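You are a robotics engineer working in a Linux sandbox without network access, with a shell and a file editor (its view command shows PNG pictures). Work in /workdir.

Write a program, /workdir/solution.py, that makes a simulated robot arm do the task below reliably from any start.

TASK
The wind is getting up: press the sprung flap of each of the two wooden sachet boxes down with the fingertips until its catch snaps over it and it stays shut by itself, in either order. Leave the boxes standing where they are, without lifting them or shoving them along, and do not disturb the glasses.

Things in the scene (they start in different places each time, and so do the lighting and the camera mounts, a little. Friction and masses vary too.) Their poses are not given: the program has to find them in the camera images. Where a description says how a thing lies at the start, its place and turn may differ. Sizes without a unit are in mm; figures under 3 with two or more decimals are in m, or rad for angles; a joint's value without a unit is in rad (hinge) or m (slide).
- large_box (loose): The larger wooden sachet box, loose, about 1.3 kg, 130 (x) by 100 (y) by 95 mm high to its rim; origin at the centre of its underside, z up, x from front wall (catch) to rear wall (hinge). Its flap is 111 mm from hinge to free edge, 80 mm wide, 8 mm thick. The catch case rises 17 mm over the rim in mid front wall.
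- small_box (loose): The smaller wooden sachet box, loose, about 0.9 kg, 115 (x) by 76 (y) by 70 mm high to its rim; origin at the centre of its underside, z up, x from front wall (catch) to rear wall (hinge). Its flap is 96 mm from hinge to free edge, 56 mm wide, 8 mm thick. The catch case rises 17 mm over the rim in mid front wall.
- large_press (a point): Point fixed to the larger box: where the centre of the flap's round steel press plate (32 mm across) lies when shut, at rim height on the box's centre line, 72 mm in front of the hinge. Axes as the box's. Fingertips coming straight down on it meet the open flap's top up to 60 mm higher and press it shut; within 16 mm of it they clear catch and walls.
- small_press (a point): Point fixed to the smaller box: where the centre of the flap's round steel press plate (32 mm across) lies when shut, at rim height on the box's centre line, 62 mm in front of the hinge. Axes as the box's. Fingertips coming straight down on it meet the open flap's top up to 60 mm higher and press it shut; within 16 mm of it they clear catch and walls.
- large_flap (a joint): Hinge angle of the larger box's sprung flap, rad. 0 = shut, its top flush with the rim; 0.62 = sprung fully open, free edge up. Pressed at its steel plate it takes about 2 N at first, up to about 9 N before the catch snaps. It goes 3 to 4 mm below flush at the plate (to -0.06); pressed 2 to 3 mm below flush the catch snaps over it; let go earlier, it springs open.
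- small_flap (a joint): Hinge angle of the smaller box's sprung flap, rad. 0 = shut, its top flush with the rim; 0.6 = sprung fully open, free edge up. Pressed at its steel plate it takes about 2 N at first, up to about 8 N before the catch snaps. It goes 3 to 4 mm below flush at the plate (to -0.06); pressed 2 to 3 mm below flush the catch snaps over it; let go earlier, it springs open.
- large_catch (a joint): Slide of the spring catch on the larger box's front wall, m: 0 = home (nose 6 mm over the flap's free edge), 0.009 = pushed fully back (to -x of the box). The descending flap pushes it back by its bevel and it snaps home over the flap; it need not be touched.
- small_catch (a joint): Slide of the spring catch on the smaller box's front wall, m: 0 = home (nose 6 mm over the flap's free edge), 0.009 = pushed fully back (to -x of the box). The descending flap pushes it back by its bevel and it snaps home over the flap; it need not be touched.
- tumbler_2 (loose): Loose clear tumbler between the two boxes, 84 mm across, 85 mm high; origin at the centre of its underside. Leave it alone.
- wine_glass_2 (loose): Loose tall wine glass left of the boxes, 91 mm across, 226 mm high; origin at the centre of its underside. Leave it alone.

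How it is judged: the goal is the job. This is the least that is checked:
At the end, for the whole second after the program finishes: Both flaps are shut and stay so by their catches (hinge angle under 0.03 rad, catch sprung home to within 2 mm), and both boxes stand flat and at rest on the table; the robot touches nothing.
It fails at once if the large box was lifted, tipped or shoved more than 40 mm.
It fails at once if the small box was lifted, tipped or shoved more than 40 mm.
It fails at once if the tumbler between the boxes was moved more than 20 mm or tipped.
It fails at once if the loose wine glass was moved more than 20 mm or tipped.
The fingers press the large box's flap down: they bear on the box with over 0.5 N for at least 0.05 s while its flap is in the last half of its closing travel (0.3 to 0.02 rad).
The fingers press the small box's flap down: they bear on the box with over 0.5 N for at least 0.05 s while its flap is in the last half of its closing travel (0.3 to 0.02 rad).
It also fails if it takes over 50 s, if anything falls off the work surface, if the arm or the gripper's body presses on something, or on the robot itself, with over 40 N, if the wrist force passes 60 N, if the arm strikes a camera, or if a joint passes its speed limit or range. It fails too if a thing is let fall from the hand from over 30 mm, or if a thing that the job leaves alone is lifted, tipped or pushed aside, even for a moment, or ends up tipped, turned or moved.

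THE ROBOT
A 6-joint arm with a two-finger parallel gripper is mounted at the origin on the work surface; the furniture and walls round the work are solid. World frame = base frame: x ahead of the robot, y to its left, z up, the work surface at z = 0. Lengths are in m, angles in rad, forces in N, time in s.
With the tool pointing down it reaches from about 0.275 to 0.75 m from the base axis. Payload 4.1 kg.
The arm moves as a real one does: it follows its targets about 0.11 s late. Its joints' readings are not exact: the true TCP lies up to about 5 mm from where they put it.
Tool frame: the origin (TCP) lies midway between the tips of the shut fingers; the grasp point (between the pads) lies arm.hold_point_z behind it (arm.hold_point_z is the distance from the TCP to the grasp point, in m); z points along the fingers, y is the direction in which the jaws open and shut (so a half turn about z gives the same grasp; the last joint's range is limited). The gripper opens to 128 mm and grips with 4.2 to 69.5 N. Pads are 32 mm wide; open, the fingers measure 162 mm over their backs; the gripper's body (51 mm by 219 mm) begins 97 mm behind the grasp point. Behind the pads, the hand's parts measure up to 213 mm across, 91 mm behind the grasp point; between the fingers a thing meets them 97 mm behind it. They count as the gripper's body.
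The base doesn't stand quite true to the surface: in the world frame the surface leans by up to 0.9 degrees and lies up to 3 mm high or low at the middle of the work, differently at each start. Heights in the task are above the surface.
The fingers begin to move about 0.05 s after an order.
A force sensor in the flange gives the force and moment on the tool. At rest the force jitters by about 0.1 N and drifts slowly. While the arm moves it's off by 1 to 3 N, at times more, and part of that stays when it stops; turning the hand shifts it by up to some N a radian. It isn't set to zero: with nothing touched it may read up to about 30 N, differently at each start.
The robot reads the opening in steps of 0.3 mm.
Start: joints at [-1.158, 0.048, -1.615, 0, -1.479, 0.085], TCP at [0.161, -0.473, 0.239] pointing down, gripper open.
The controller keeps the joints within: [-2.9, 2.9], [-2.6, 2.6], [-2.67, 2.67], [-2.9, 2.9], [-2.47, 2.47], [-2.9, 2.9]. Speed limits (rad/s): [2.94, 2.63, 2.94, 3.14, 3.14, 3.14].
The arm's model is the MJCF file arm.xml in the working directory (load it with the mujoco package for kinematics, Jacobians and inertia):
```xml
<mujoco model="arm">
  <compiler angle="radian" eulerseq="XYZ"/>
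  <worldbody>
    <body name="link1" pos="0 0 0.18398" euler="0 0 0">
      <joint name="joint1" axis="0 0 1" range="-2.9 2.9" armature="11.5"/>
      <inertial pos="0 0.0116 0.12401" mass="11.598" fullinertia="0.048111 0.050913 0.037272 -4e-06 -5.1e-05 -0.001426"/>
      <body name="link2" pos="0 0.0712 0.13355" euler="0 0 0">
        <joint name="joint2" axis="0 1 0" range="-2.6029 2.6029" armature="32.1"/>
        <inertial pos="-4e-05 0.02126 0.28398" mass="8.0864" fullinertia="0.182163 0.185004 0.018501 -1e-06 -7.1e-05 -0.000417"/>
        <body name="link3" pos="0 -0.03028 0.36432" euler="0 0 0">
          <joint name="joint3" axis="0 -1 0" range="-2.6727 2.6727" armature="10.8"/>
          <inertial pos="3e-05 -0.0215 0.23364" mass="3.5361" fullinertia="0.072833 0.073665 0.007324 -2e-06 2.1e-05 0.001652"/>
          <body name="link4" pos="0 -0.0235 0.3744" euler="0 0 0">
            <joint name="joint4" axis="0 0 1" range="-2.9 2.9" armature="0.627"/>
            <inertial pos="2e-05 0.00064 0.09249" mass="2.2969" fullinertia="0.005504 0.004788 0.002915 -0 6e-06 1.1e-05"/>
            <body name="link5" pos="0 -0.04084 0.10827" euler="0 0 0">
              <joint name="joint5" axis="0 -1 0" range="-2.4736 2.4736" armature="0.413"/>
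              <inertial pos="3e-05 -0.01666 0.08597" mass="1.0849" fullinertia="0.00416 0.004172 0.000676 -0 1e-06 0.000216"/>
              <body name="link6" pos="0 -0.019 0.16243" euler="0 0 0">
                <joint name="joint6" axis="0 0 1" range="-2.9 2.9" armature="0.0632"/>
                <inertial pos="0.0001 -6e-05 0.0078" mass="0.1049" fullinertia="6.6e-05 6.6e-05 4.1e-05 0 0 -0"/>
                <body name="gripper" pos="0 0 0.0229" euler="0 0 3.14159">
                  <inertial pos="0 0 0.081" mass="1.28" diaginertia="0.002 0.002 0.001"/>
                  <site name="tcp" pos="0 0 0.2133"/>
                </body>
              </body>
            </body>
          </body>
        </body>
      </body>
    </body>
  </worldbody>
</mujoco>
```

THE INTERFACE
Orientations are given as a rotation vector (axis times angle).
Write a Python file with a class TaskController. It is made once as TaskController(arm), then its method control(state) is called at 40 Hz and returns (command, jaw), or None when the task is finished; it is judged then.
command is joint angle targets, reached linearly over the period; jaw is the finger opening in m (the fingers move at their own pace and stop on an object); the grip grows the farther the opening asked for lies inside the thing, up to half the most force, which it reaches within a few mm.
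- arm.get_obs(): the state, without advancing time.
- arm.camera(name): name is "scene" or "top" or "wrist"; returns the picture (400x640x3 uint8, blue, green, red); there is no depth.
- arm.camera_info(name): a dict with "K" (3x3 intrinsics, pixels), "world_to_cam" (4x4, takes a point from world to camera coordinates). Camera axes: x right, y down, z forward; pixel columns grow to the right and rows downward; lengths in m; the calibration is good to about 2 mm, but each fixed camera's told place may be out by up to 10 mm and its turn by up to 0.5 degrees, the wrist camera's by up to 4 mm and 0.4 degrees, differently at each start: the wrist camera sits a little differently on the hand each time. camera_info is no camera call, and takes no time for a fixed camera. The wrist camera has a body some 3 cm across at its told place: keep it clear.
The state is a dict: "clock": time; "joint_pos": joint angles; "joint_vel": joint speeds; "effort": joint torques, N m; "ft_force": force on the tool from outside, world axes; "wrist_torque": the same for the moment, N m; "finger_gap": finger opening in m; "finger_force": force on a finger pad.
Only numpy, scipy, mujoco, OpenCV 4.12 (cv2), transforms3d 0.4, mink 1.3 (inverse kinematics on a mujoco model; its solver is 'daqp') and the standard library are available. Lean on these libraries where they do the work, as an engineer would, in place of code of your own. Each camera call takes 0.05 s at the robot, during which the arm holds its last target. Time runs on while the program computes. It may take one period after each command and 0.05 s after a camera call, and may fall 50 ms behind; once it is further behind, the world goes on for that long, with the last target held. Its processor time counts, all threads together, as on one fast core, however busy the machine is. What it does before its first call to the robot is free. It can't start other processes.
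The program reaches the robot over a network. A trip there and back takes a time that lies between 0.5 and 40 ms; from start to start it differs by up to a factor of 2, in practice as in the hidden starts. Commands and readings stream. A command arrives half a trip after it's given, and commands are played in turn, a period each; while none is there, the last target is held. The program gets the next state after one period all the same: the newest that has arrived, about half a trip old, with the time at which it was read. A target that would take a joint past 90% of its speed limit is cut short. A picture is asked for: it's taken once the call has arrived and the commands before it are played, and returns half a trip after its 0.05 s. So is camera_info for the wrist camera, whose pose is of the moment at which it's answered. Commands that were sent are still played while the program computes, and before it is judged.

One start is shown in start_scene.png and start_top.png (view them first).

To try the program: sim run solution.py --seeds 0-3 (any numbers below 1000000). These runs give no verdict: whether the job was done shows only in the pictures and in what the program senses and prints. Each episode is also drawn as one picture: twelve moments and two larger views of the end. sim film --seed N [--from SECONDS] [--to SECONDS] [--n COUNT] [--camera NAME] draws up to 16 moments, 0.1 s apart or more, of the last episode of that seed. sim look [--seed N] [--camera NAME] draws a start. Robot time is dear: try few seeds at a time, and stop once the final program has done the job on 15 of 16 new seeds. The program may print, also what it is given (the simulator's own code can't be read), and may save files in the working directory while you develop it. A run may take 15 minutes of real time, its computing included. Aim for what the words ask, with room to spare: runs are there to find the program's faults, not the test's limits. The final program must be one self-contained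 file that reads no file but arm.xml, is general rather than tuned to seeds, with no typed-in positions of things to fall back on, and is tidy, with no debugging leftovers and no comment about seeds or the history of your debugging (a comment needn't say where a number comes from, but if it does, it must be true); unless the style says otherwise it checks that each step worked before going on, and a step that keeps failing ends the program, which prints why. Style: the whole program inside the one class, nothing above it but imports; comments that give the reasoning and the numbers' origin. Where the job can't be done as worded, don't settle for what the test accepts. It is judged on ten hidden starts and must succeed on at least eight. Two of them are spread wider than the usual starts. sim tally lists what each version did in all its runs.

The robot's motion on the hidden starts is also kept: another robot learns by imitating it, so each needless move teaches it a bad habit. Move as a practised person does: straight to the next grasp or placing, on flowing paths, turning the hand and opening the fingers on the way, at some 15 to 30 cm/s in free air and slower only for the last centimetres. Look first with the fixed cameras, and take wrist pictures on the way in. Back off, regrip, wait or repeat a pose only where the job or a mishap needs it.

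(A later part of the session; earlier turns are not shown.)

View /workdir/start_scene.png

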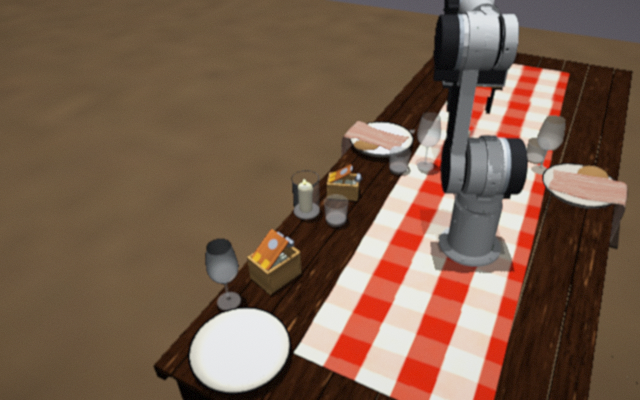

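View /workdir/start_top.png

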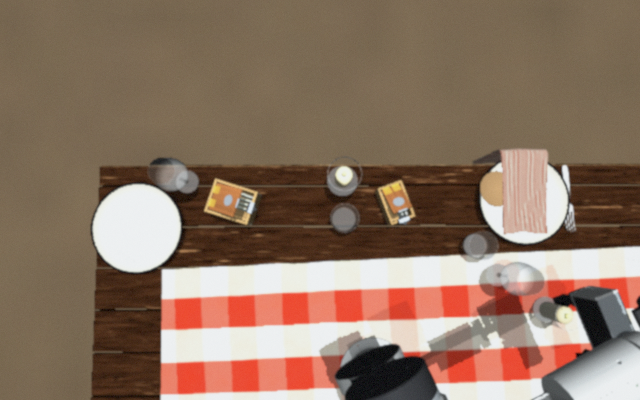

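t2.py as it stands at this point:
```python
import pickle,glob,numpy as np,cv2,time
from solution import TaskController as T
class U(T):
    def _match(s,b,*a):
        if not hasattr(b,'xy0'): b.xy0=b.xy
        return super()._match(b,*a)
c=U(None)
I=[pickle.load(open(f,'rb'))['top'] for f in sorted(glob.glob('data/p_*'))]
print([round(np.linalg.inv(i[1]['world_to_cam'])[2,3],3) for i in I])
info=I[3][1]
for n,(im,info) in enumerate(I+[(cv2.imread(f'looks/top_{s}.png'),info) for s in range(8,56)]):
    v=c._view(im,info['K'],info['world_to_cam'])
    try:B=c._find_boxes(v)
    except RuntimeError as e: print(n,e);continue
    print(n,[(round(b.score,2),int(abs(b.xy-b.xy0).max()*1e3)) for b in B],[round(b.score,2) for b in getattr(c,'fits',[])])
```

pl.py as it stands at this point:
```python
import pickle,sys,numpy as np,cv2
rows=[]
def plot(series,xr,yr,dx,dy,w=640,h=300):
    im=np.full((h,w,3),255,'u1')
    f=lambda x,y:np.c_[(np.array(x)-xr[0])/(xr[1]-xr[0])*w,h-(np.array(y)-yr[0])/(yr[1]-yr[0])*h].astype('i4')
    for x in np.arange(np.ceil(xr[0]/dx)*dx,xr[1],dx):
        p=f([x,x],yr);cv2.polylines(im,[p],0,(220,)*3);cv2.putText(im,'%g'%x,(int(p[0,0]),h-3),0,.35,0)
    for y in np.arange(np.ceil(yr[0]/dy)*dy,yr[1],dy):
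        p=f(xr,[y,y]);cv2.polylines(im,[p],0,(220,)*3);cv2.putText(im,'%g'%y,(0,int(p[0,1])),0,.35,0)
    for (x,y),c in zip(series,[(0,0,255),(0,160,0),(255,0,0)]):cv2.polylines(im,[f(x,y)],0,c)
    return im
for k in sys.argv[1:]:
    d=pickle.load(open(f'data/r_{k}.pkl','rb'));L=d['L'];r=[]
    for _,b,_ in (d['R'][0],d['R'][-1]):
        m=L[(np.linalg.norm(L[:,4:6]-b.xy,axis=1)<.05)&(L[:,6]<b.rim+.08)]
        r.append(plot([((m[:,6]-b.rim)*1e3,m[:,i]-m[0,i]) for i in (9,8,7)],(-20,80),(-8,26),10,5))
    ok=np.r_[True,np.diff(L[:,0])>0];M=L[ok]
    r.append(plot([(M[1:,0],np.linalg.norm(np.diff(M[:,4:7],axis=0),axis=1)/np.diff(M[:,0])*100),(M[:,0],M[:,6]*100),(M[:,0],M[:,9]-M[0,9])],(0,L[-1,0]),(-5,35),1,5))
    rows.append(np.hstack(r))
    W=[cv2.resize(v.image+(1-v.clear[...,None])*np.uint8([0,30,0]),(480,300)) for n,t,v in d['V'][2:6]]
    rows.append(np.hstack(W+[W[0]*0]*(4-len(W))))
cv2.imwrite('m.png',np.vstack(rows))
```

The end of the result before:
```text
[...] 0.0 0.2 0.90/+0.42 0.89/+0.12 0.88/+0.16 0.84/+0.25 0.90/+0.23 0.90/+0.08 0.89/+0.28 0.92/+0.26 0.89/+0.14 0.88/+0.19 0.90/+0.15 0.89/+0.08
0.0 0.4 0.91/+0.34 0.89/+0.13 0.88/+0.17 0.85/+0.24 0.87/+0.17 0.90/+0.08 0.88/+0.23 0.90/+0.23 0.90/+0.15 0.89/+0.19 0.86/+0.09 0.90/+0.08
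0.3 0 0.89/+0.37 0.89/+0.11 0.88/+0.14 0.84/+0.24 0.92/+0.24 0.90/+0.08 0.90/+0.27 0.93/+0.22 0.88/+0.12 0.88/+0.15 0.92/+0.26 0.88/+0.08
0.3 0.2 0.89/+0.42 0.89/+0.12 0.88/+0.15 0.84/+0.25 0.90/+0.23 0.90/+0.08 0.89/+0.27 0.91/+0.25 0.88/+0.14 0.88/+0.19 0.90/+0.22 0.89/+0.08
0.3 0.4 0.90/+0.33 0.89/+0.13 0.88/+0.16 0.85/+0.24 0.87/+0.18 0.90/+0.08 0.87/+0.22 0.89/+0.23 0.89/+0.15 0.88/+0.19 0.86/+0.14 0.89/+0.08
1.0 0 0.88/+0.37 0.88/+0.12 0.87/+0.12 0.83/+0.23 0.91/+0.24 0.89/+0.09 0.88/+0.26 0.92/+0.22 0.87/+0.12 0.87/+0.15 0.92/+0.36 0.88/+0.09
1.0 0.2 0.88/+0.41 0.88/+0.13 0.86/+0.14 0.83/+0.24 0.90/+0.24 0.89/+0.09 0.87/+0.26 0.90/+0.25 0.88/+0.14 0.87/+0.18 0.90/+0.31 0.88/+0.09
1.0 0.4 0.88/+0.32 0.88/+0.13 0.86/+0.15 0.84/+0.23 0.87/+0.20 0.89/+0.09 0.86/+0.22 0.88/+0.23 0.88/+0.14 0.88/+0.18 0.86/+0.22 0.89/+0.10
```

```bash
cd /workdir; cat > solution.py <<'E'
from collections import deque
from copy import copy
from types import SimpleNamespace

import cv2
import mink
import mujoco
import numpy as np
from numpy.lib.stride_tricks import sliding_window_view
from scipy.interpolate import BSpline, CubicHermiteSpline
from scipy.ndimage import maximum_filter
from scipy.spatial.transform import Rotation


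class TaskController:
    """Presses the sprung flaps of two sachet boxes shut with the closed fingertips.

    The boxes are found by matching a drawing of them to the top picture, and again to a wrist
    picture on the way in. The table's height is known less well than the 1 mm between the
    catch's snap and the flap's stop, so each press goes by force, down to that stop.
    The job is a generator that yields one command a period. Units: m, rad, s, N.
    """

    PERIOD = 0.025
    CAMERA_TIME = 0.05
    TRIES = 3

    # Sizes from the task.
    BOXES = (
        dict(name="large", length=0.130, width=0.100, rim=0.095, flap_length=0.111,
             flap_width=0.080, lever=0.072, open_angle=0.62),
        dict(name="small", length=0.115, width=0.076, rim=0.070, flap_length=0.096,
             flap_width=0.056, lever=0.062, open_angle=0.60),
    )
    HAND_HALF_SIZE = (0.0255, 0.1095)

    # The boxes' looks, estimated from pictures. Colours are blue, green, red.
    WALL = 0.008
    HINGE_INSET = 0.010   # from the box's rear face
    HINGE_DEPTH = 0.004   # below the rim: half the flap's thickness
    COLOURS = dict(table=(23, 38, 64), side=(50, 76, 98), rim=(110, 167, 211),
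                   inside=(82, 105, 128), flap=(63, 108, 166), brass=(78, 164, 213),
                   steel=(178, 179, 179))
    MIN_MATCH = 0.6       # a true match correlates at about 0.8 to 0.9

    ACCEL = 0.55          # along the path and in bends
    CRUISE = 0.27
    LOOK_SPEED = 0.16     # from the wrist picture on
    SWING_SPEED = 0.085   # meeting the flap and swinging it down
    LATCH_SPEED = 0.016   # through the catch
    STOP_SPEED = 0.006    # on the stop, where the arm's 0.11 s lag turns speed into force

    OVER_GLASSES = 0.285  # the hand starts among wine glasses, 226 mm high
    OVER_BOXES = 0.22     # between the boxes, an open flap is highest, at 160 mm
    HOVER = 0.07          # over the rim; the flap is met up to 60 mm over it
    STAND_OFF = 0.10      # over the rim: clear of an open flap, the box in the camera's view
    LOOK_AHEAD = 0.11     # path left after the wrist picture, to blend its correction in
    MAX_DEPTH = 0.022     # below the rim: the flap's 4 mm, plus errors of table and arm
    GLASS_GAP = 0.05      # room wanted between the hand's body and a wine glass
    STOP_FORCE = 16.0     # well over the catch's 9 N plus the moving sensor's 3 N of error

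    def __init__(self, arm):
        self.arm = arm
        cv2.setNumThreads(1)  # all threads' time is charged, so more of them gain nothing
        model = mujoco.MjModel.from_xml_path("arm.xml")
        self.target = mink.Configuration(model)
        self.measured = mink.Configuration(model)
        self.task = mink.FrameTask("tcp", "site", position_cost=1.0, orientation_cost=0.5)
        self.limits = [mink.ConfigurationLimit(model)]
        self.forces = deque(maxlen=20)  # upward force over the last half second
        self.job = self._job()

    def control(self, state):
        self.state = state
        self.forces.append(state["ft_force"][2])
        try:
            return next(self.job, None)
        except RuntimeError as why:
            print(f"Stopped: {why}.")
            return None

    # ---- The job ----

    def _job(self):
        self.target.update(self.state["joint_pos"])
        tool = self._tool_pose(self.state["joint_pos"])
        # The commanded place, heading and speed of the fingertips.
        self.pos, self.yaw, self.speed = tool[:3, 3], np.arctan2(tool[1, 0], tool[0, 0]), 0.0
        # While the arm is at rest, the wrist camera's pose tells how it sits on the hand.
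        info = self.arm.camera_info("wrist")
        self.wrist_K, self.tool_to_cam = np.asarray(info["K"]), info["world_to_cam"] @ tool

        top, scene = self._fixed_view("top"), self._fixed_view("scene")
        self.tall_glass = self._find_tall_glass(top, scene)
        first, second = sorted(self._find_boxes(top),
                               key=lambda box: np.linalg.norm(box.xy - self.pos[:2]))
        yield from self._shut(first, self.OVER_GLASSES, last=False)
        yield from self._shut(second, self.OVER_BOXES, last=True)
        # The arm has left the first box, so the top camera can confirm what was felt there.
        if self._inspect(copy(first), self._fixed_view("top")) == "open":
            yield from self._shut(first, self.OVER_BOXES, last=True)
        print("Both flaps are shut.")

    def _shut(self, box, height, last):
        """Latch one flap. If the catch was felt and there is more to do, go straight on;
        otherwise lift off, look, and press again if the flap has sprung open."""
        flap = yield from self._approach(box, height)
        for _ in range(self.TRIES):
            if flap == "open":
                felt_catch = yield from self._press(box)
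                if felt_catch and not last:
                    return
            yield from self._move_over(box, self.STAND_OFF, 0.0)
            flap = self._inspect(box, self._wrist_view())
            if flap == "shut":
                return
            print(f"The {box.name} box's flap is {flap}.")
        raise RuntimeError(f"the {box.name} box's flap is still {flap} after {self.TRIES} tries")

    def _approach(self, box, height):
        """Rise, cross at the given height and come down over the box in one curve, corrected
        on the way by a wrist picture. Returns the flap's state in that picture."""
        goal = self._press_point(box, self.HOVER)
        here, there = self.pos[:2], goal[:2]
        # Control points right above the ends make the curve leave and arrive vertically.
        points = [self.pos, *([*(here + share * (there - here)), height] for share in (0, 0.2, 0.7)),
                  goal + [0, 0, 0.05], goal]
        path = BSpline([0, 0, 0, 0, 1, 2, 3, 3, 3, 3], np.array(points), 3)(np.linspace(0, 3, 300))
        s = self._arc_length(path)
        look = np.searchsorted(s, max(s[-1] - self.LOOK_AHEAD, s[-1] / 2))
        yield from self._follow(path[:look + 1], self.CRUISE, self.LOOK_SPEED, self._hand_yaw(there))
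        flap = self._inspect(box, self._wrist_view())
        if flap == "open":
            blend = self._ease((s[look:] - s[look]) / (s[-1] - s[look]))
            rest = path[look:] + np.outer(blend, self._press_point(box, self.HOVER) - goal)
            yield from self._follow(rest, self.LOOK_SPEED, self.SWING_SPEED, self.yaw)
        return flap

    def _press(self, box):
        """Push straight down to the flap's stop. Returns whether the catch was felt to pass."""
        yield from self._move_over(box, self.HOVER, self.SWING_SPEED)
        zero = np.median(self.forces)
        heights, forces = [], []
        while self.pos[2] > box.rim - self.MAX_DEPTH:
            heights.append(self._tool_pose(self.state["joint_pos"])[2, 3])
            forces.append(self.forces[-1] - zero)
            if forces[-1] > self.STOP_FORCE:
                break
            # Be slow from 10 mm over the nominal rim, about the highest the stop can lie,
            # and slower still as the force outgrows what the catch takes.
            speed = np.interp(self.pos[2] - box.rim, [0.010, 0.030],
                              [self.LATCH_SPEED, self.SWING_SPEED])
            speed = np.interp(forces[-1], [9.0, self.STOP_FORCE], [speed, self.STOP_SPEED])
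            yield self._command(self.pos - [0, 0, speed * self.PERIOD], self.yaw)
        self.speed = 0.0
        # As measured: the force peaks on the catch's bevel about 10 mm above the stop, and has
        # sagged by about 8 N at 4 to 5 mm above it. Ask for half of that sag.
        above, forces = np.array(heights) - heights[-1], np.array(forces)
        peak = forces[(above > 0.007) & (above < 0.014)].max(initial=-np.inf)
        sag = forces[(above > 0.003) & (above < 0.007)].min(initial=np.inf)
        return forces[-1] > self.STOP_FORCE and peak - sag > 4.0

    def _press_point(self, box, above):
        x = box.length / 2 - self.HINGE_INSET - box.lever
        return np.array([*box.xy, box.rim + above]) + Rotation.from_euler("z", box.yaw).apply([x, 0, 0])

    # ---- Motion ----

    def _hand_yaw(self, xy):
        """The heading for a press at xy. At the bottom of a press the hand's body is below a
        wine glass's rim, so the wrist turns from its middle as far as room for that needs."""
        turns = np.radians(np.arange(-90, 91, 5))
        yaws = np.arctan2(xy[1], xy[0]) + turns
        axes = Rotation.from_euler("z", yaws[:, None]).as_matrix()[:, :2, :2]
        outside = np.maximum(np.abs((self.tall_glass - xy) @ axes) - self.HAND_HALF_SIZE, 0)
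        gaps = np.linalg.norm(outside, axis=2).min(axis=1, initial=self.GLASS_GAP)
        return yaws[np.argmax(gaps - 0.01 * np.abs(turns))]  # a radian has to gain 10 mm

    def _move_over(self, box, above, end_speed):
        """Go straight to a height over the press point, unless already there."""
        goal = self._press_point(box, above)
        if np.linalg.norm(goal - self.pos) > 0.001:
            yield from self._follow(np.linspace(self.pos, goal, 200), self.CRUISE, end_speed, self.yaw)

    def _follow(self, path, top_speed, end_speed, end_yaw):
        """Run along a finely sampled path within the speed and acceleration limits."""
        s = self._arc_length(path)
        bend = np.linalg.norm(np.gradient(np.gradient(path, s, axis=0), s, axis=0), axis=1)
        squared = np.minimum(top_speed ** 2, self.ACCEL / np.maximum(bend, 1e-6))
        squared[0], squared[-1] = self.speed ** 2, end_speed ** 2
        # Each point's speed must be reachable from the limit at every other point.
        v = np.sqrt((squared + 2 * self.ACCEL * np.abs(s[:, None] - s)).min(axis=1))
        t = np.r_[0, np.cumsum(2 * np.diff(s) / (v[1:] + v[:-1]))]
        start_yaw = self.yaw
        for share in np.linspace(0, 1, max(round(t[-1] / self.PERIOD), 1) + 1)[1:]:
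            pos = np.array([np.interp(share * t[-1], t, axis) for axis in path.T])
            yield self._command(pos, start_yaw + self._ease(share) * (end_yaw - start_yaw))
        self.speed = v[-1]

    def _command(self, pos, yaw):
        """Joint targets that put the shut fingertips at pos, pointing down."""
        self.pos, self.yaw = pos, yaw
        down = mink.SO3.from_rpy_radians(np.pi, 0.0, yaw)
        self.task.set_target(mink.SE3.from_rotation_and_translation(down, pos))
        for _ in range(2):
            velocity = mink.solve_ik(self.target, [self.task], self.PERIOD, "daqp",
                                     damping=1e-6, limits=self.limits)
            self.target.integrate_inplace(velocity, self.PERIOD)
        return self.target.q, 0.0

    def _tool_pose(self, joints):
        self.measured.update(joints)
        return self.measured.get_transform_frame_to_world("tcp", "site").as_matrix()

    @staticmethod
    def _arc_length(path):
        return np.r_[0, np.cumsum(np.linalg.norm(np.diff(path, axis=0), axis=1))]

    @staticmethod
    def _ease(share):
        return share * share * (3 - 2 * share)

    # ---- Pictures ----

    @staticmethod
    def _view(image, K, world_to_cam):
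        """A picture with its projection, its viewpoint and a mask of its usable pixels."""
        return SimpleNamespace(image=image, P=K @ np.asarray(world_to_cam)[:3],
                               eye=np.linalg.inv(world_to_cam)[:3, 3],
                               clear=np.ones(image.shape[:2], np.uint8))

    def _fixed_view(self, name):
        info = self.arm.camera_info(name)
        return self._view(self.arm.camera(name), info["K"], info["world_to_cam"])

    def _wrist_view(self):
        """The arm may be moving, so its pose is interpolated to the moment of the picture."""
        before = self.arm.get_obs()
        image = self.arm.camera("wrist")
        after = self.arm.get_obs()
        joints = CubicHermiteSpline(*([before[key], after[key]]
                                      for key in ("clock", "joint_pos", "joint_vel")))
        tool = self._tool_pose(joints(max(after["clock"] - self.CAMERA_TIME, before["clock"])))
        view = self._view(image, self.wrist_K, self.tool_to_cam @ np.linalg.inv(tool))
        # Mask the hand, by generous cross-sections: half x, half y and z in the tool frame.
        fingers, body = [(0.016, 0.018, 0.0), (0.02, 0.05, -0.1)], [(0.03, 0.115, -0.105)]
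        for sections in (fingers, body):
            corners = np.array([[i * x, j * y, z, 1] for x, y, z in sections
                                for i in (-1, 1) for j in (-1, 1)])
            pixels = corners @ (self.wrist_K @ self.tool_to_cam[:3]).T
            outline = cv2.convexHull((pixels[:, :2] / pixels[:, 2:]).astype(np.int32))
            cv2.fillConvexPoly(view.clear, outline, 0)
        return view

    @staticmethod
    def _rectify(view, image, centre, z, cell, half):
        """Map an image onto the level plane at height z, `half` cells each way from centre.
        Columns run along x, rows along y."""
        corner = np.asarray(centre) - half * cell
        to_world = np.array([[cell, 0, corner[0]], [0, cell, corner[1]], [0, 0, z], [0, 0, 1]])
        return cv2.warpPerspective(image, view.P @ to_world, (2 * half + 1,) * 2,
                                   flags=cv2.INTER_LINEAR | cv2.WARP_INVERSE_MAP)

    # ---- Finding things ----

    def _find_tall_glass(self, *views):
        """Places (x, y) where a wine glass's bowl may be: 0.18 m up, and grey in all views."""
        cell, half = 0.005, 180
        grey = np.full((2 * half + 1,) * 2, 255, np.uint8)
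        for view in views:
            plan = self._rectify(view, cv2.blur(view.image, (3, 3)), (0, 0), 0.18, cell, half)
            # Less saturated than wood, darker than plates and cloth.
            grey &= cv2.inRange(cv2.cvtColor(plan, cv2.COLOR_BGR2HSV), (0, 0, 15), (180, 70, 190))
        # Drop patches under 35 mm across, such as the boxes' steel parts.
        disc = cv2.getStructuringElement(cv2.MORPH_ELLIPSE, (7, 7))
        return (np.argwhere(cv2.morphologyEx(grey, cv2.MORPH_OPEN, disc))[:, ::-1] - half) * cell

    def _find_boxes(self, view):
        """Try both boxes at the yellowest box-sized spots within reach; keep the best pair."""
        cell, half = 0.008, 100
        rim = np.mean([size["rim"] for size in self.BOXES])
        plan = self._rectify(view, view.image, (0, 0), rim, cell, half).astype(np.float32)
        yellow = plan[..., 1] - plan[..., 0]
        blobs = cv2.GaussianBlur(yellow, (0, 0), 4) - cv2.GaussianBlur(yellow, (0, 0), 8)
        peaks = np.argwhere(blobs == maximum_filter(blobs, 13))
        spots = (peaks[np.argsort(-blobs[tuple(peaks.T)])[:5], ::-1] - half) * cell

        def fit(size, xy):
            # A box is yellowest towards its brass hinges, up to 50 mm from its middle.
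            box = SimpleNamespace(**size, xy=xy, yaw=0.0)
            box = self._match(box, view, box.open_angle, range(0, 360, 12), 0.006, 0.06)
            return self._match(box, view, box.open_angle, range(-9, 10, 3), 0.0025, 0.008)

        larges, smalls = ([fit(size, xy) for xy in spots] for size in self.BOXES)
        pairs = [(a, b) for a in larges for b in smalls
                 if min(a.score, b.score) > self.MIN_MATCH
                 and np.linalg.norm(a.xy - b.xy) > (a.width + b.width) / 2]
        if not pairs:
            raise RuntimeError("the top picture does not show both boxes")
        return max(pairs, key=lambda pair: pair[0].score + pair[1].score)

    def _inspect(self, box, view):
        """Say whether the flap is "open", "shut" or "unseen"; if seen, update the box's pose.
        The search spans 35 mm each way, as the top camera may be some 20 mm out."""
        fits = {}
        for flap, angle in (("open", box.open_angle), ("shut", 0.0)):
            rough = self._match(box, view, angle, (0,), 0.005, 0.035)
            fits[flap] = self._match(rough, view, angle, (-3, 0, 3), 0.002, 0.006)
        flap, best = max(fits.items(), key=lambda item: item[1].score)
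        if best.score < self.MIN_MATCH:
            return "unseen"
        box.xy, box.yaw, box.score = best.xy, best.yaw, best.score
        return flap

    def _match(self, box, view, angle, turns, cell, reach):
        """A copy of the box, turned by one of `turns` (degrees) and shifted by up to `reach` to
        where its drawing has the best masked, normalised correlation with the picture.
        All turns share one matrix product, far quicker than cv2.matchTemplate on each."""
        half, slack = round(0.095 / cell), round(reach / cell)  # 95 mm covers a box at any turn
        yaws = box.yaw + np.radians(turns)
        drawn, masks = self._draw(box, yaws, angle, view.eye, cell, half)
        masks *= self._rectify(view, view.clear, box.xy, box.rim, cell, half)
        masks = masks.reshape(len(yaws), -1)
        counts = np.maximum(masks.sum(axis=1), 1)
        seen = self._rectify(view, view.image, box.xy, box.rim, cell / 2, 2 * (half + slack))
        seen, drawn = self._features(cv2.pyrDown(seen)), self._features(drawn)
        product = seen_spread = drawn_spread = 0.0
        for channel in range(3):
            windows = sliding_window_view(seen[..., channel], drawn.shape[1:3])
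            windows = windows.reshape(-1, masks.shape[1])
            model = drawn[..., channel].reshape(masks.shape)
            model = masks * (model - ((masks * model).sum(axis=1) / counts)[:, None])
            product += windows @ model.T
            seen_spread += windows ** 2 @ masks.T - (windows @ masks.T) ** 2 / counts
            drawn_spread += (model ** 2).sum(axis=1)
        scores = product / np.sqrt(np.maximum(seen_spread * drawn_spread, 1.0))
        row, column, turn = np.unravel_index(scores.argmax(), (2 * slack + 1,) * 2 + (len(yaws),))
        best = copy(box)
        best.xy = box.xy + (np.array([column, row]) - slack) * cell
        best.yaw, best.score = yaws[turn], scores.max()
        return best

    @staticmethod
    def _features(image):
        """Logs of red/green and green/blue, which shadows hardly alter, and a little of the
        brightness. Adding 3 levels calms the noise in dark pixels."""
        mix = np.float32([[0, -1.5, 1.5], [-1, 1, 0], [0, 0.3, 0]])
        return np.log((image.astype(np.float32) + 3) / 255) @ mix.T

    def _faces(self, box, angle):
        """The box's parts as convex sets of points in its own frame, in painting order."""
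        a, b, wall, flap = box.length / 2, box.width / 2, self.WALL, box.flap_width / 2

        def rect(x0, x1, y, half_width, z=0.0):
            return np.array([[x, y + dy, z] for x in (x0, x1) for dy in (-half_width, half_width)])

        def on_flap(points):
            raised = Rotation.from_euler("y", angle).apply(points + [0, 0, self.HINGE_DEPTH])
            return raised + [a - self.HINGE_INSET, 0, box.rim - self.HINGE_DEPTH]

        ring = np.linspace(0, 2 * np.pi, 16)
        rim = rect(-a, a, 0, b, box.rim)
        return [("side", np.r_[rim, rect(-a, a, 0, b)]),
                ("rim", rim),
                ("inside", rect(wall - a, a - wall, 0, b - wall, box.rim)),
                ("flap", on_flap(rect(-box.flap_length, 0, 0, flap))),
                ("brass", on_flap(rect(-0.022, 0.002, flap / 2, 0.012))),   # hinge leaves
                ("brass", on_flap(rect(-0.022, 0.002, -flap / 2, 0.012))),
                ("steel", on_flap(0.016 * np.c_[np.cos(ring), np.sin(ring), 0 * ring])),  # plate
                ("steel", rect(-a - 0.006, wall - a, 0, 0.016, box.rim + 0.017))]  # catch case

    def _draw(self, box, yaws, angle, eye, cell, half):
        """For each yaw, the box as seen from `eye` and mapped onto the plane of its rim, and a
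        mask of the box with a 7 mm border of table. Drawn at twice the size, then shrunk."""
        drawn = np.full((len(yaws), 4 * half + 1, 4 * half + 1, 3), self.COLOURS["table"], np.uint8)
        masks = np.zeros((len(yaws), 2 * half + 1, 2 * half + 1), np.float32)
        turns = Rotation.from_euler("z", yaws[:, None]).as_matrix()
        eye = eye - [*box.xy, 0]
        for part, points in self._faces(box, angle):
            rays = points @ turns.transpose(0, 2, 1) - eye
            plans = eye[:2] + rays[..., :2] * (box.rim - eye[2]) / rays[..., 2:]
            sixteenths = np.rint((plans / cell + half) * 16).astype(np.int32)
            for image, mask, corners in zip(drawn, masks, sixteenths):
                outline = cv2.convexHull(corners)
                cv2.fillConvexPoly(image, outline, self.COLOURS[part], shift=3)
                cv2.fillConvexPoly(mask, outline, 1.0, shift=4)
                if part == "rim":
                    cv2.polylines(mask, [outline], True, 1.0, round(0.014 / cell), shift=4)
        return np.array([cv2.pyrDown(image) for image in drawn]), masks
E
cat > wrap.py <<'E'

import pickle
Base = TaskController
class TaskController(Base):
    def __init__(s, arm):
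        super().__init__(arm); s.L=[]; s.V=[]; s.R=[]
    def _fixed_view(s,n):
        v=super()._fixed_view(n); s.V.append((n,s.state['clock'],v)); return v
    def _wrist_view(s):
        v=super()._wrist_view(); s.V.append(('wrist',s.state['clock'],v)); return v
    def _inspect(s,box,view):
        b=copy(box); r=super()._inspect(box,view)
        if r=='open': s.R.append((b,copy(box),view))
        print(box.name,s.V[-1][0],r,'%.2f -> %.2f'%(b.score,box.score),'xy',box.xy.round(3),'shift',((box.xy-b.xy)*1e3).round(1),'dyaw %.0f'%np.degrees(box.yaw-b.yaw),'handturn %.0f'%np.degrees(s.yaw-np.arctan2(box.xy[1],box.xy[0])))
        return r
    def _press(s,box):
        r=yield from super()._press(box); print('  felt',r,'cmd depth %.1f'%((s.pos[2]-box.rim)*1e3)); return r
    def control(s,st):
        r=super().control(st)
        s.L.append(np.r_[st['clock'],s.pos,s._tool_pose(st['joint_pos'])[:3,3],st['ft_force'],st['finger_gap'],st['joint_pos']])
        if r is None:
            k='%06d'%(int(abs(s.V[0][2].eye[0])*1e9)%1000000); print('log',k)
            pickle.dump(dict(L=np.array(s.L),V=s.V,R=s.R),open(f'data/r_{k}.pkl','wb'))
        return r
E
cat > t2.py <<'E'
import pickle,glob,numpy as np,cv2
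from solution import TaskController as T
class U(T):
    def _match(s,b,v,a,t,cell,r):
        o=super()._match(b,v,a,t,cell,r)
        if cell<.003:s.F.append(o)
        return o
c=U(None)
I=[pickle.load(open(f,'rb'))['top'] for f in sorted(glob.glob('data/p_*'))]
info=I[3][1];o=[]
for n,(im,info) in enumerate(I+[(cv2.imread(f'looks/top_{s}.png'),info) for s in range(8,56)]):
    v=c._view(im,info['K'],info['world_to_cam']);c.F=[]
    try:B=c._find_boxes(v)
    except RuntimeError as e: print(n,e);continue
    o.append([n,B[0].score,B[1].score,max(f.score for f in c.F if f is not B[0] and f is not B[1])])
o=np.array(o);print(len(o),o.min(0).round(2),o.max(0).round(2),o[:,1].argmin(),o[:,2].argmin())
E
OMP_NUM_THREADS=1 python3 t2.py && cat solution.py wrap.py > dev.py && sim run dev.py --seeds 12,20,23,43
```

```text
0 the top picture does not show both boxes
1 the top picture does not show both boxes
2 the top picture does not show both boxes
3 the top picture does not show both boxes
4 the top picture does not show both boxes
5 the top picture does not show both boxes
6 the top picture does not show both boxes
7 the top picture does not show both boxes
8 the top picture does not show both boxes
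9 the top picture does not show both boxes
10 the top picture does not show both boxes
11 the top picture does not show both boxes
12 the top picture does not show both boxes
13 the top picture does not show both boxes
14 the top picture does not show both boxes
15 the top picture does not show both boxes
17 the top picture does not show both boxes
18 the top picture does not show both boxes
19 the top picture does not show both boxes
20 the top picture does not show both boxes
21 the top picture does not show both boxes
22 the top picture does not show both boxes
23 the top picture does not show both boxes
25 the top picture does not show both boxes
26 the top picture does not show both boxes
27 the top picture does not show both boxes
28 the top picture does not show both boxes
29 the top picture does not show both boxes
30 the top picture does not show both boxes
31 the top picture does not show both boxes
32 the top picture does not show both boxes
33 the top picture does not show both boxes
34 the top picture does not show both boxes
35 the top picture does not show both boxes
36 the top picture does not show both boxes
37 the top picture does not show both boxes
38 the top picture does not show both boxes
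39 the top picture does not show both boxes
40 the top picture does not show both boxes
41 the top picture does not show both boxes
42 the top picture does not show both boxes
43 the top picture does not show both boxes
44 the top picture does not show both boxes
45 the top picture does not show both boxes
46 the top picture does not show both boxes
47 the top picture does not show both boxes
48 the top picture does not show both boxes
49 the top picture does not show both boxes
50 the top picture does not show both boxes
51 the top picture does not show both boxes
52 the top picture does not show both boxes
53 the top picture does not show both boxes
54 the top picture does not show both boxes
55 the top picture does not show both boxes
2 [16.    0.64  0.6   0.46] [24.    0.68  0.6   0.5 ] 1 1
seed 12: ran (1.53 s, 0.07 s of it while the program computed)
  peaks (forces smoothed over 0.04 s; joint_speed as a share of its limit): {'wrist_N': 0.02, 'joint_speed': 0.0}
  printed:
    Stopped: the top picture does not show both boxes.
    log 684695
seed 20: ran (1.62 s, 0.11 s of it while the program computed)
  peaks (forces smoothed over 0.04 s; joint_speed as a share of its limit): {'wrist_N': 0.05, 'joint_speed': 0.0}
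  printed:
    Stopped: the top picture does not show both boxes.
    log 683192
seed 23: ran (1.54 s, 0.08 s of it while the program computed)
  peaks (forces smoothed over 0.04 s; joint_speed as a share of its limit): {'wrist_N': 0.03, 'joint_speed': 0.0}
  printed:
    Stopped: the top picture does not show both boxes.
    log 035262
seed 43: ran (1.56 s, 0.06 s of it while the program computed)
  peaks (forces smoothed over 0.04 s; joint_speed as a share of its limit): {'wrist_N': 0.04, 'joint_speed': 0.0}
  printed:
    Stopped: the top picture does not show both boxes.
    log 459606
4 run
```

```bash
cd /workdir; python3 - <<'E'
s=open('solution.py').read()
s=s.replace('''on_flap(0.016 * np.c_[np.cos(ring), np.sin(ring), 0 * ring])),  # plate''','on_flap(plate)),')
s=s.replace('''        rim = rect(-a, a, 0, b, box.rim)
''','''        plate = 0.016 * np.c_[np.cos(ring), np.sin(ring), 0 * ring] - [box.lever, 0, 0]
        rim = rect(-a, a, 0, b, box.rim)
''')
open('solution.py','w').write(s)
E
OMP_NUM_THREADS=1 python3 t2.py
```

```text
56 [0.   0.81 0.81 0.52] [55.    0.89  0.88  0.65] 20 23
```

```bash
cd /workdir; cat solution.py wrap.py > dev.py && sim run dev.py --seeds 12,20,23,43 | tee out.txt; python3 pl.py $(awk '/ log /{print $2}' out.txt)
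```

View /workdir/m.png

```text
seed 12: ran (12.24 s, 0.07 s of it while the program computed)
  peaks (forces smoothed over 0.04 s; joint_speed as a share of its limit): {'wrist_N': 30.62, 'joint_speed': 0.21}
  printed:
    large wrist open 0.86 -> 0.89 xy [ 0.48  -0.124] shift [  2. -10.] dyaw 0 handturn -0
      felt True cmd depth -1.8
    small wrist open 0.85 -> 0.88 xy [0.479 0.452] shift [ 0. -8.] dyaw -3 handturn -1
      felt True cmd depth -5.4
    small wrist shut 0.88 -> 0.91 xy [0.479 0.45 ] shift [ 0. -2.] dyaw 0 handturn -1
    large top shut 0.89 -> 0.85 xy [ 0.478 -0.116] shift [-3.  8.] dyaw 0 handturn 56
    Both flaps are shut.
    log 684695
seed 20: ran (11.49 s, 0.07 s of it while the program computed)
  peaks (forces smoothed over 0.04 s; joint_speed as a share of its limit): {'wrist_N': 32.45, 'joint_speed': 0.2}
  printed:
    large wrist open 0.80 -> 0.86 xy [ 0.494 -0.192] shift [ 0. 10.] dyaw -3 handturn -2
      felt True cmd depth -1.4
    small wrist open 0.83 -> 0.85 xy [0.499 0.208] shift [3. 6.] dyaw 0 handturn -2
      felt True cmd depth -4.5
    small wrist shut 0.85 -> 0.92 xy [0.499 0.208] shift [0. 0.] dyaw 0 handturn -2
    large top shut 0.86 -> 0.83 xy [ 0.494 -0.202] shift [  0. -10.] dyaw 0 handturn 43
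    Both flaps are shut.
    log 683192
seed 23: ran (11.83 s, 0.07 s of it while the program computed)
  peaks (forces smoothed over 0.04 s; joint_speed as a share of its limit): {'wrist_N': 31.04, 'joint_speed': 0.21}
  printed:
    small wrist open 0.82 -> 0.88 xy [ 0.496 -0.123] shift [-3.  5.] dyaw 0 handturn 1
      felt True cmd depth 0.5
    large wrist open 0.85 -> 0.90 xy [0.432 0.348] shift [0. 0.] dyaw 0 handturn 2
      felt True cmd depth -4.3
    large wrist shut 0.90 -> 0.91 xy [0.432 0.348] shift [0. 0.] dyaw 0 handturn 2
    small top shut 0.88 -> 0.87 xy [ 0.498 -0.128] shift [ 2. -5.] dyaw 0 handturn 55
    Both flaps are shut.
    log 035262
seed 43: ran (12.19 s, 0.07 s of it while the program computed)
  peaks (forces smoothed over 0.04 s; joint_speed as a share of its limit): {'wrist_N': 27.22, 'joint_speed': 0.19}
  printed:
    small wrist open 0.86 -> 0.86 xy [ 0.534 -0.255] shift [ 2. -3.] dyaw -3 handturn 0
      felt True cmd depth -0.2
    large wrist open 0.85 -> 0.89 xy [0.522 0.313] shift [ 6. -3.] dyaw -3 handturn 2
      felt True cmd depth -3.7
    large wrist shut 0.89 -> 0.88 xy [0.522 0.31 ] shift [ 0. -3.] dyaw 0 handturn 2
    small top shut 0.86 -> 0.86 xy [ 0.532 -0.252] shift [-2.  3.] dyaw 3 handturn 58
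    Both flaps are shut.
    log 459606
seed 12 drawn, picture: /workdir/pics/film_18_12.png
seed 20 drawn, picture: /workdir/pics/film_18_20.png
seed 23 drawn, picture: /workdir/pics/film_18_23.png
seed 43 drawn, picture: /workdir/pics/film_18_43.png
4 run
```

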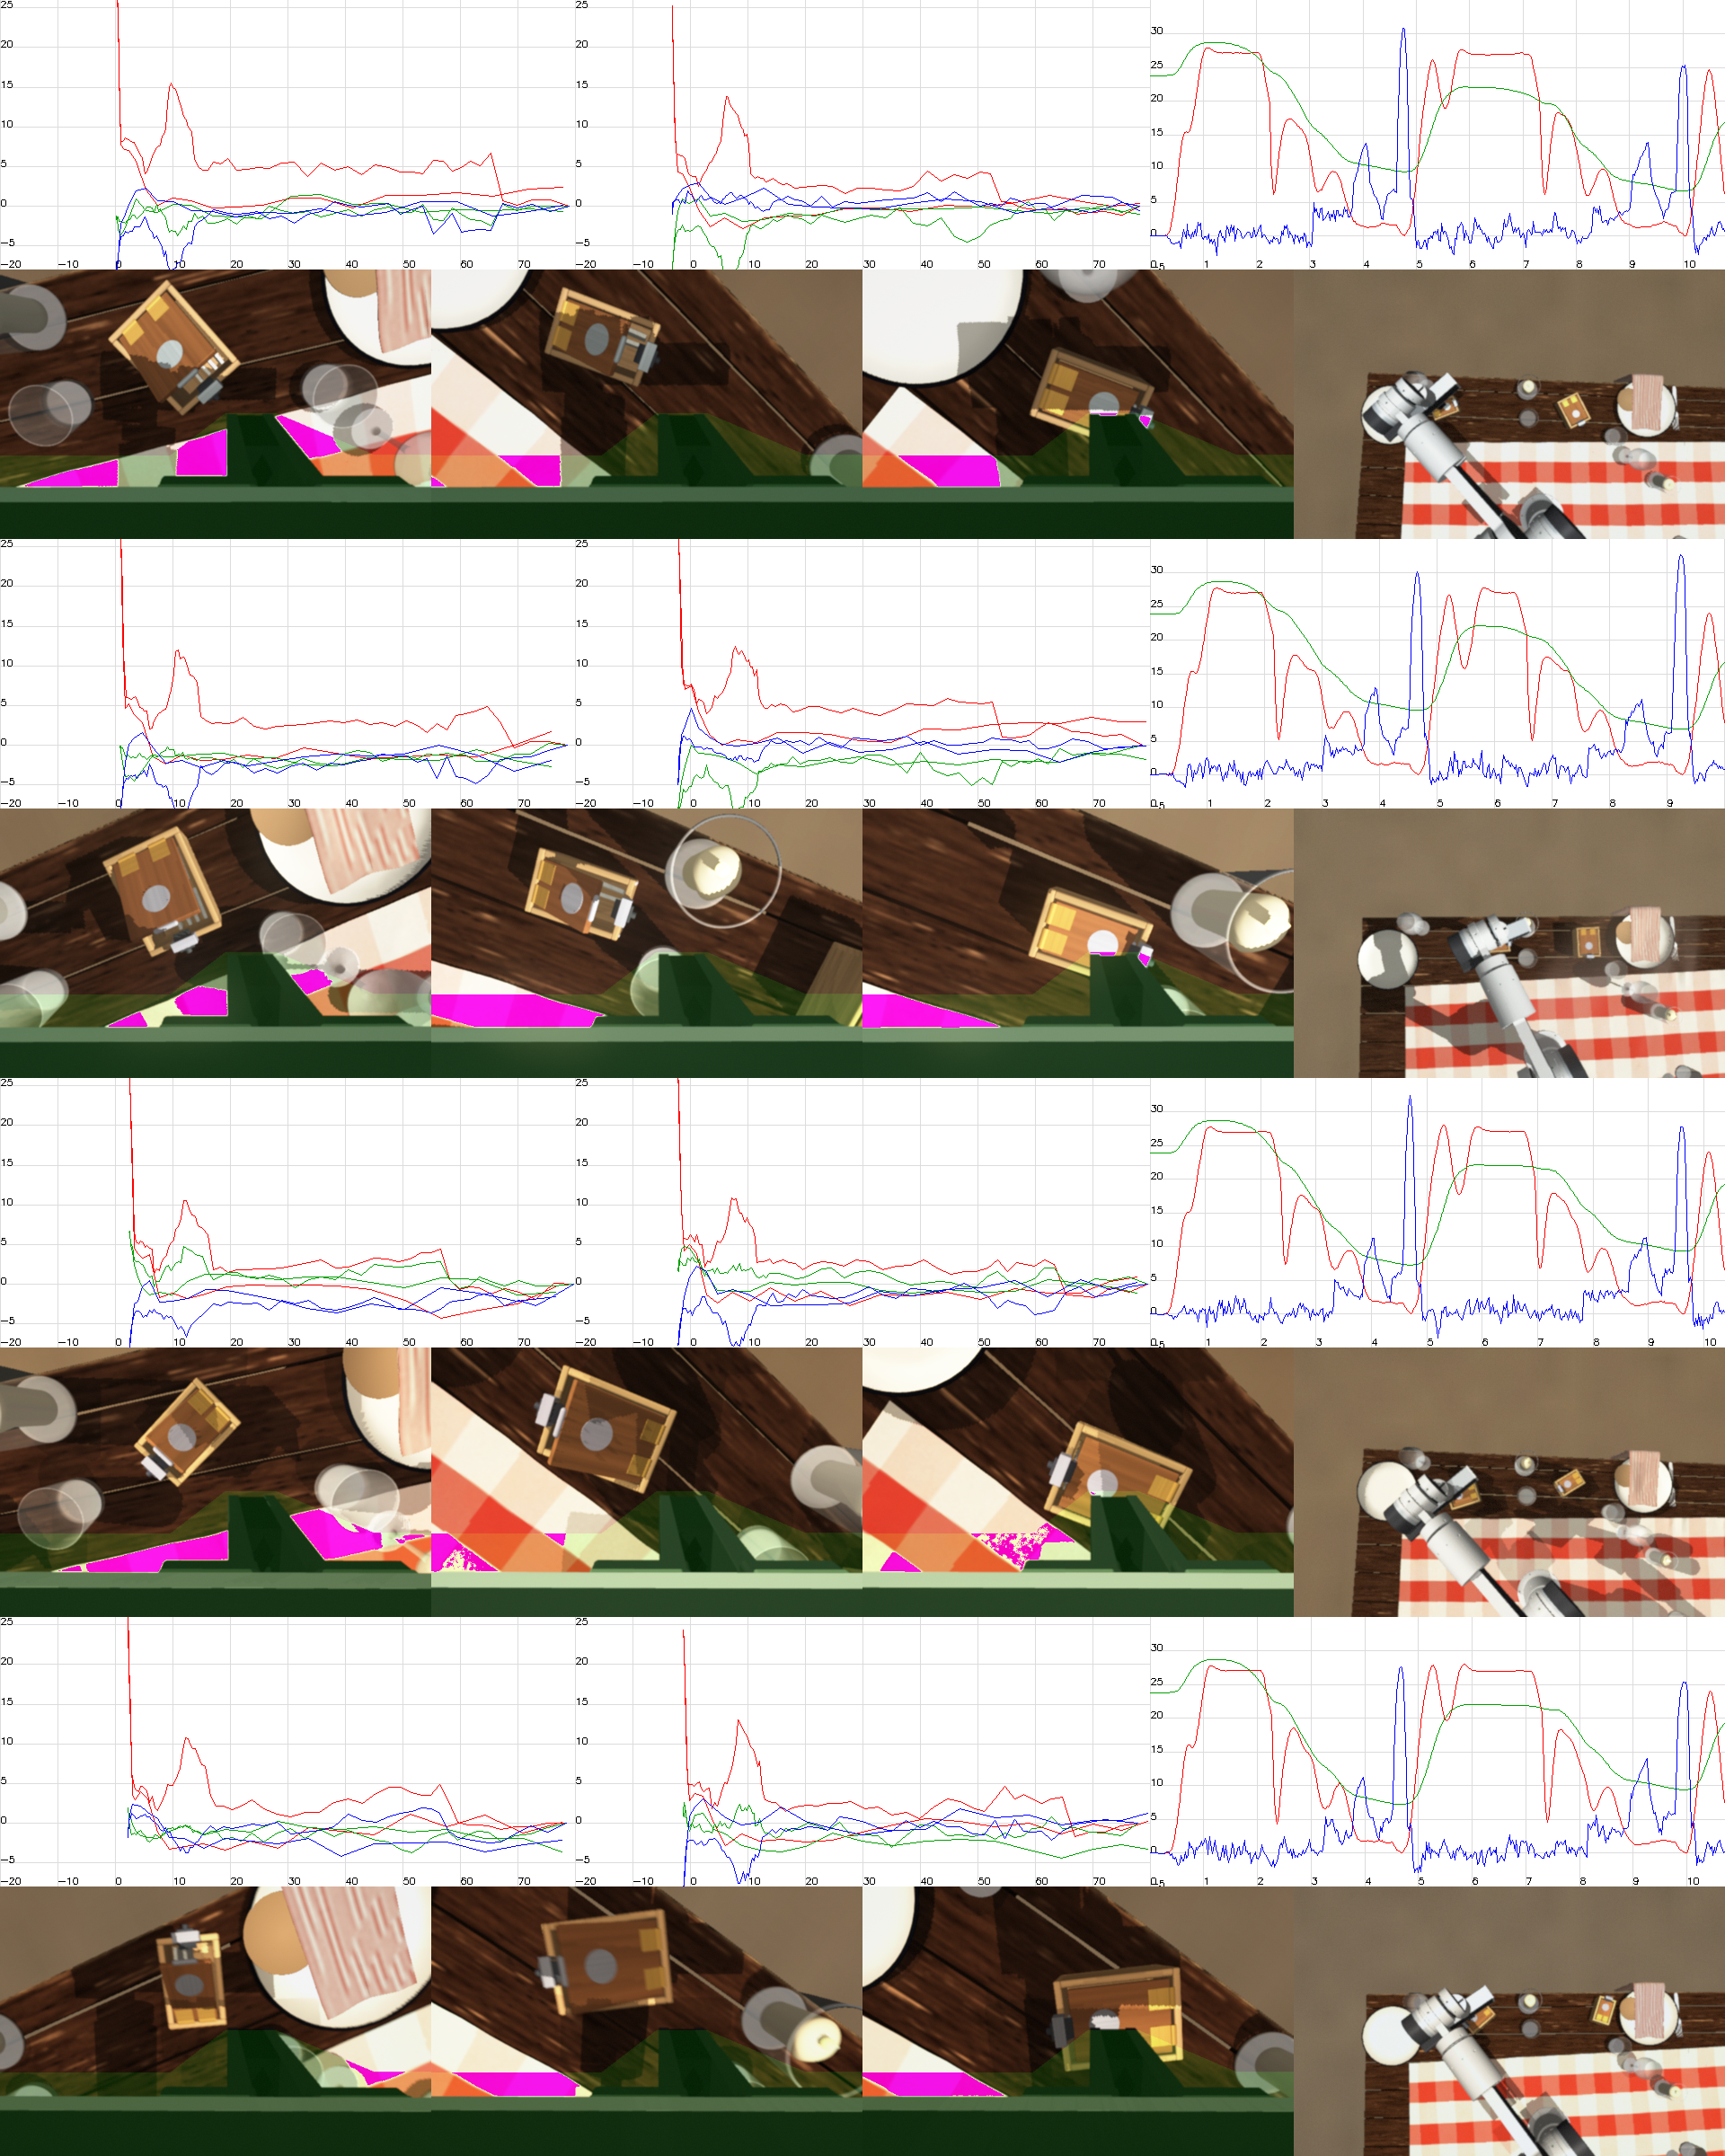

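```bash
cd /workdir; python3 - <<'E'
s=open('solution.py').read()
s=s.replace("LATCH_SPEED = 0.016   # through the catch","LATCH_SPEED = 0.012   # through the catch, which resists more when hurried")
s=s.replace("STOP_SPEED = 0.006 ","STOP_SPEED = 0.004 ")
s=s.replace("STOP_FORCE = 16.0     # well over the catch's 9 N plus the moving sensor's 3 N of error","STOP_FORCE = 17.0     # 5 N over the catch's 9 N plus the moving sensor's 3 N of error")
s=s.replace("Be slow from 10 mm over the nominal rim, about the highest the stop can lie,","Be slow from 12 mm over the nominal rim, about where the flap meets the catch,").replace("[0.010, 0.030]","[0.012, 0.032]")
open('solution.py','w').write(s)
E
cat > clr.py <<'E'
import pickle,sys,numpy as np,cv2
from solution import TaskController as T
c=T(None)
def at(v,u,z):
    r=np.linalg.solve(v.P[:,:3],[*u,1]);return v.eye+r*(z-v.eye[2])/r[2]
g1=at(pickle.load(open('data/r_040466.pkl','rb'))['V'][0][2],(508,277),0)[:2];print('right glass',g1)
for k in sys.argv[1:]:
    d=pickle.load(open(f'data/r_{k}.pkl','rb'));t=c._find_tall_glass(d['V'][0][2],d['V'][1][2]);t=t[(t[:,1]>.4)&(t[:,0]>.5)&(t[:,1]<.62)];g2=t.mean(0);o=[]
    for g in (g1,g2):
        m=[]
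        for row in d['L']:
            X=c._tool_pose(row[11:17]);l=(g-X[:2,3])@X[:2,:2];e=[]
            for off,hs,dz in (((0,0),(.016,.03+row[10]/2),0),((0,0),(.0255,.11),.1),((.069,-.024),(.015,.015),.175)):
                e.append(np.hypot(max(np.linalg.norm(np.maximum(abs(l-off)-hs,0))-.0455,0),max(X[2,3]+dz-.226,0)))
            m.append(e)
        o.append((np.min(m,0)*1e3).round())
    print(k,g2.round(3),len(t),'fingers/body/camera mm: right',o[0],'left',o[1])
c.tall_glass=np.array([[.42,.52]]);print('synthetic glass beside the hand -> turn',np.degrees(c._hand_yaw(np.array([.48,.44]))-np.arctan2(.44,.48)))
c.tall_glass=np.zeros((0,2));print(c._hand_yaw(np.array([.48,0])))
E
python3 clr.py 684695 683192 035262 459606
cat > fault.py <<'E'

Logged = TaskController
class TaskController(Logged):
    n=0
    def _press(s,box):
        s.n+=1
        s.MAX_DEPTH = -0.02 if s.n in (1,2) else 0.022
        r=yield from super()._press(box)
        return r or s.n==2
E
cat solution.py wrap.py fault.py > devf.py; sim run devf.py --seeds 13
```

```text
right glass [ 0.28102095 -0.39297491]
684695 [0.571 0.55 ] 266 fingers/body/camera mm: right [ 13. 112. 208.] left [76. 68. 18.]
683192 [0.578 0.565] 186 fingers/body/camera mm: right [ 13. 112. 208.] left [299. 230. 261.]
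035262 [0.576 0.542] 168 fingers/body/camera mm: right [ 13. 112. 208.] left [165. 156. 107.]
459606 [0.561 0.548] 196 fingers/body/camera mm: right [ 13. 112. 208.] left [148.  99. 107.]
synthetic glass beside the hand -> turn 45.00000000000001
0.0
seed 13: ran (19.4 s, 0.07 s of it while the program computed)
  peaks (forces smoothed over 0.04 s; joint_speed as a share of its limit): {'wrist_N': 25.06, 'joint_speed': 0.22}
  printed:
    large wrist open 0.86 -> 0.83 xy [ 0.53  -0.061] shift [ -7. -10.] dyaw 0 handturn 1
      felt False cmd depth 19.4
    large wrist open 0.83 -> 0.85 xy [ 0.528 -0.061] shift [-2.  0.] dyaw 0 handturn 1
    The large box's flap is open.
      felt False cmd depth 19.4
    small wrist open 0.84 -> 0.87 xy [0.42  0.418] shift [ -3. -10.] dyaw -3 handturn 2
      felt True cmd depth -2.2
    small wrist shut 0.87 -> 0.88 xy [0.418 0.418] shift [-2.  0.] dyaw 0 handturn 1
    large top open 0.85 -> 0.84 xy [ 0.538 -0.05 ] shift [10. 10.] dyaw 0 handturn 52
    large wrist open 0.85 -> 0.83 xy [ 0.53  -0.062] shift [ 2. -2.] dyaw 0 handturn -0
      felt True cmd depth -5.5
    large wrist shut 0.83 -> 0.76 xy [ 0.528 -0.06 ] shift [-1.  2.] dyaw 0 handturn -0
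    Both flaps are shut.
    log 091260
seed 13 drawn, picture: /workdir/pics/film_19_13.png
1 run
```

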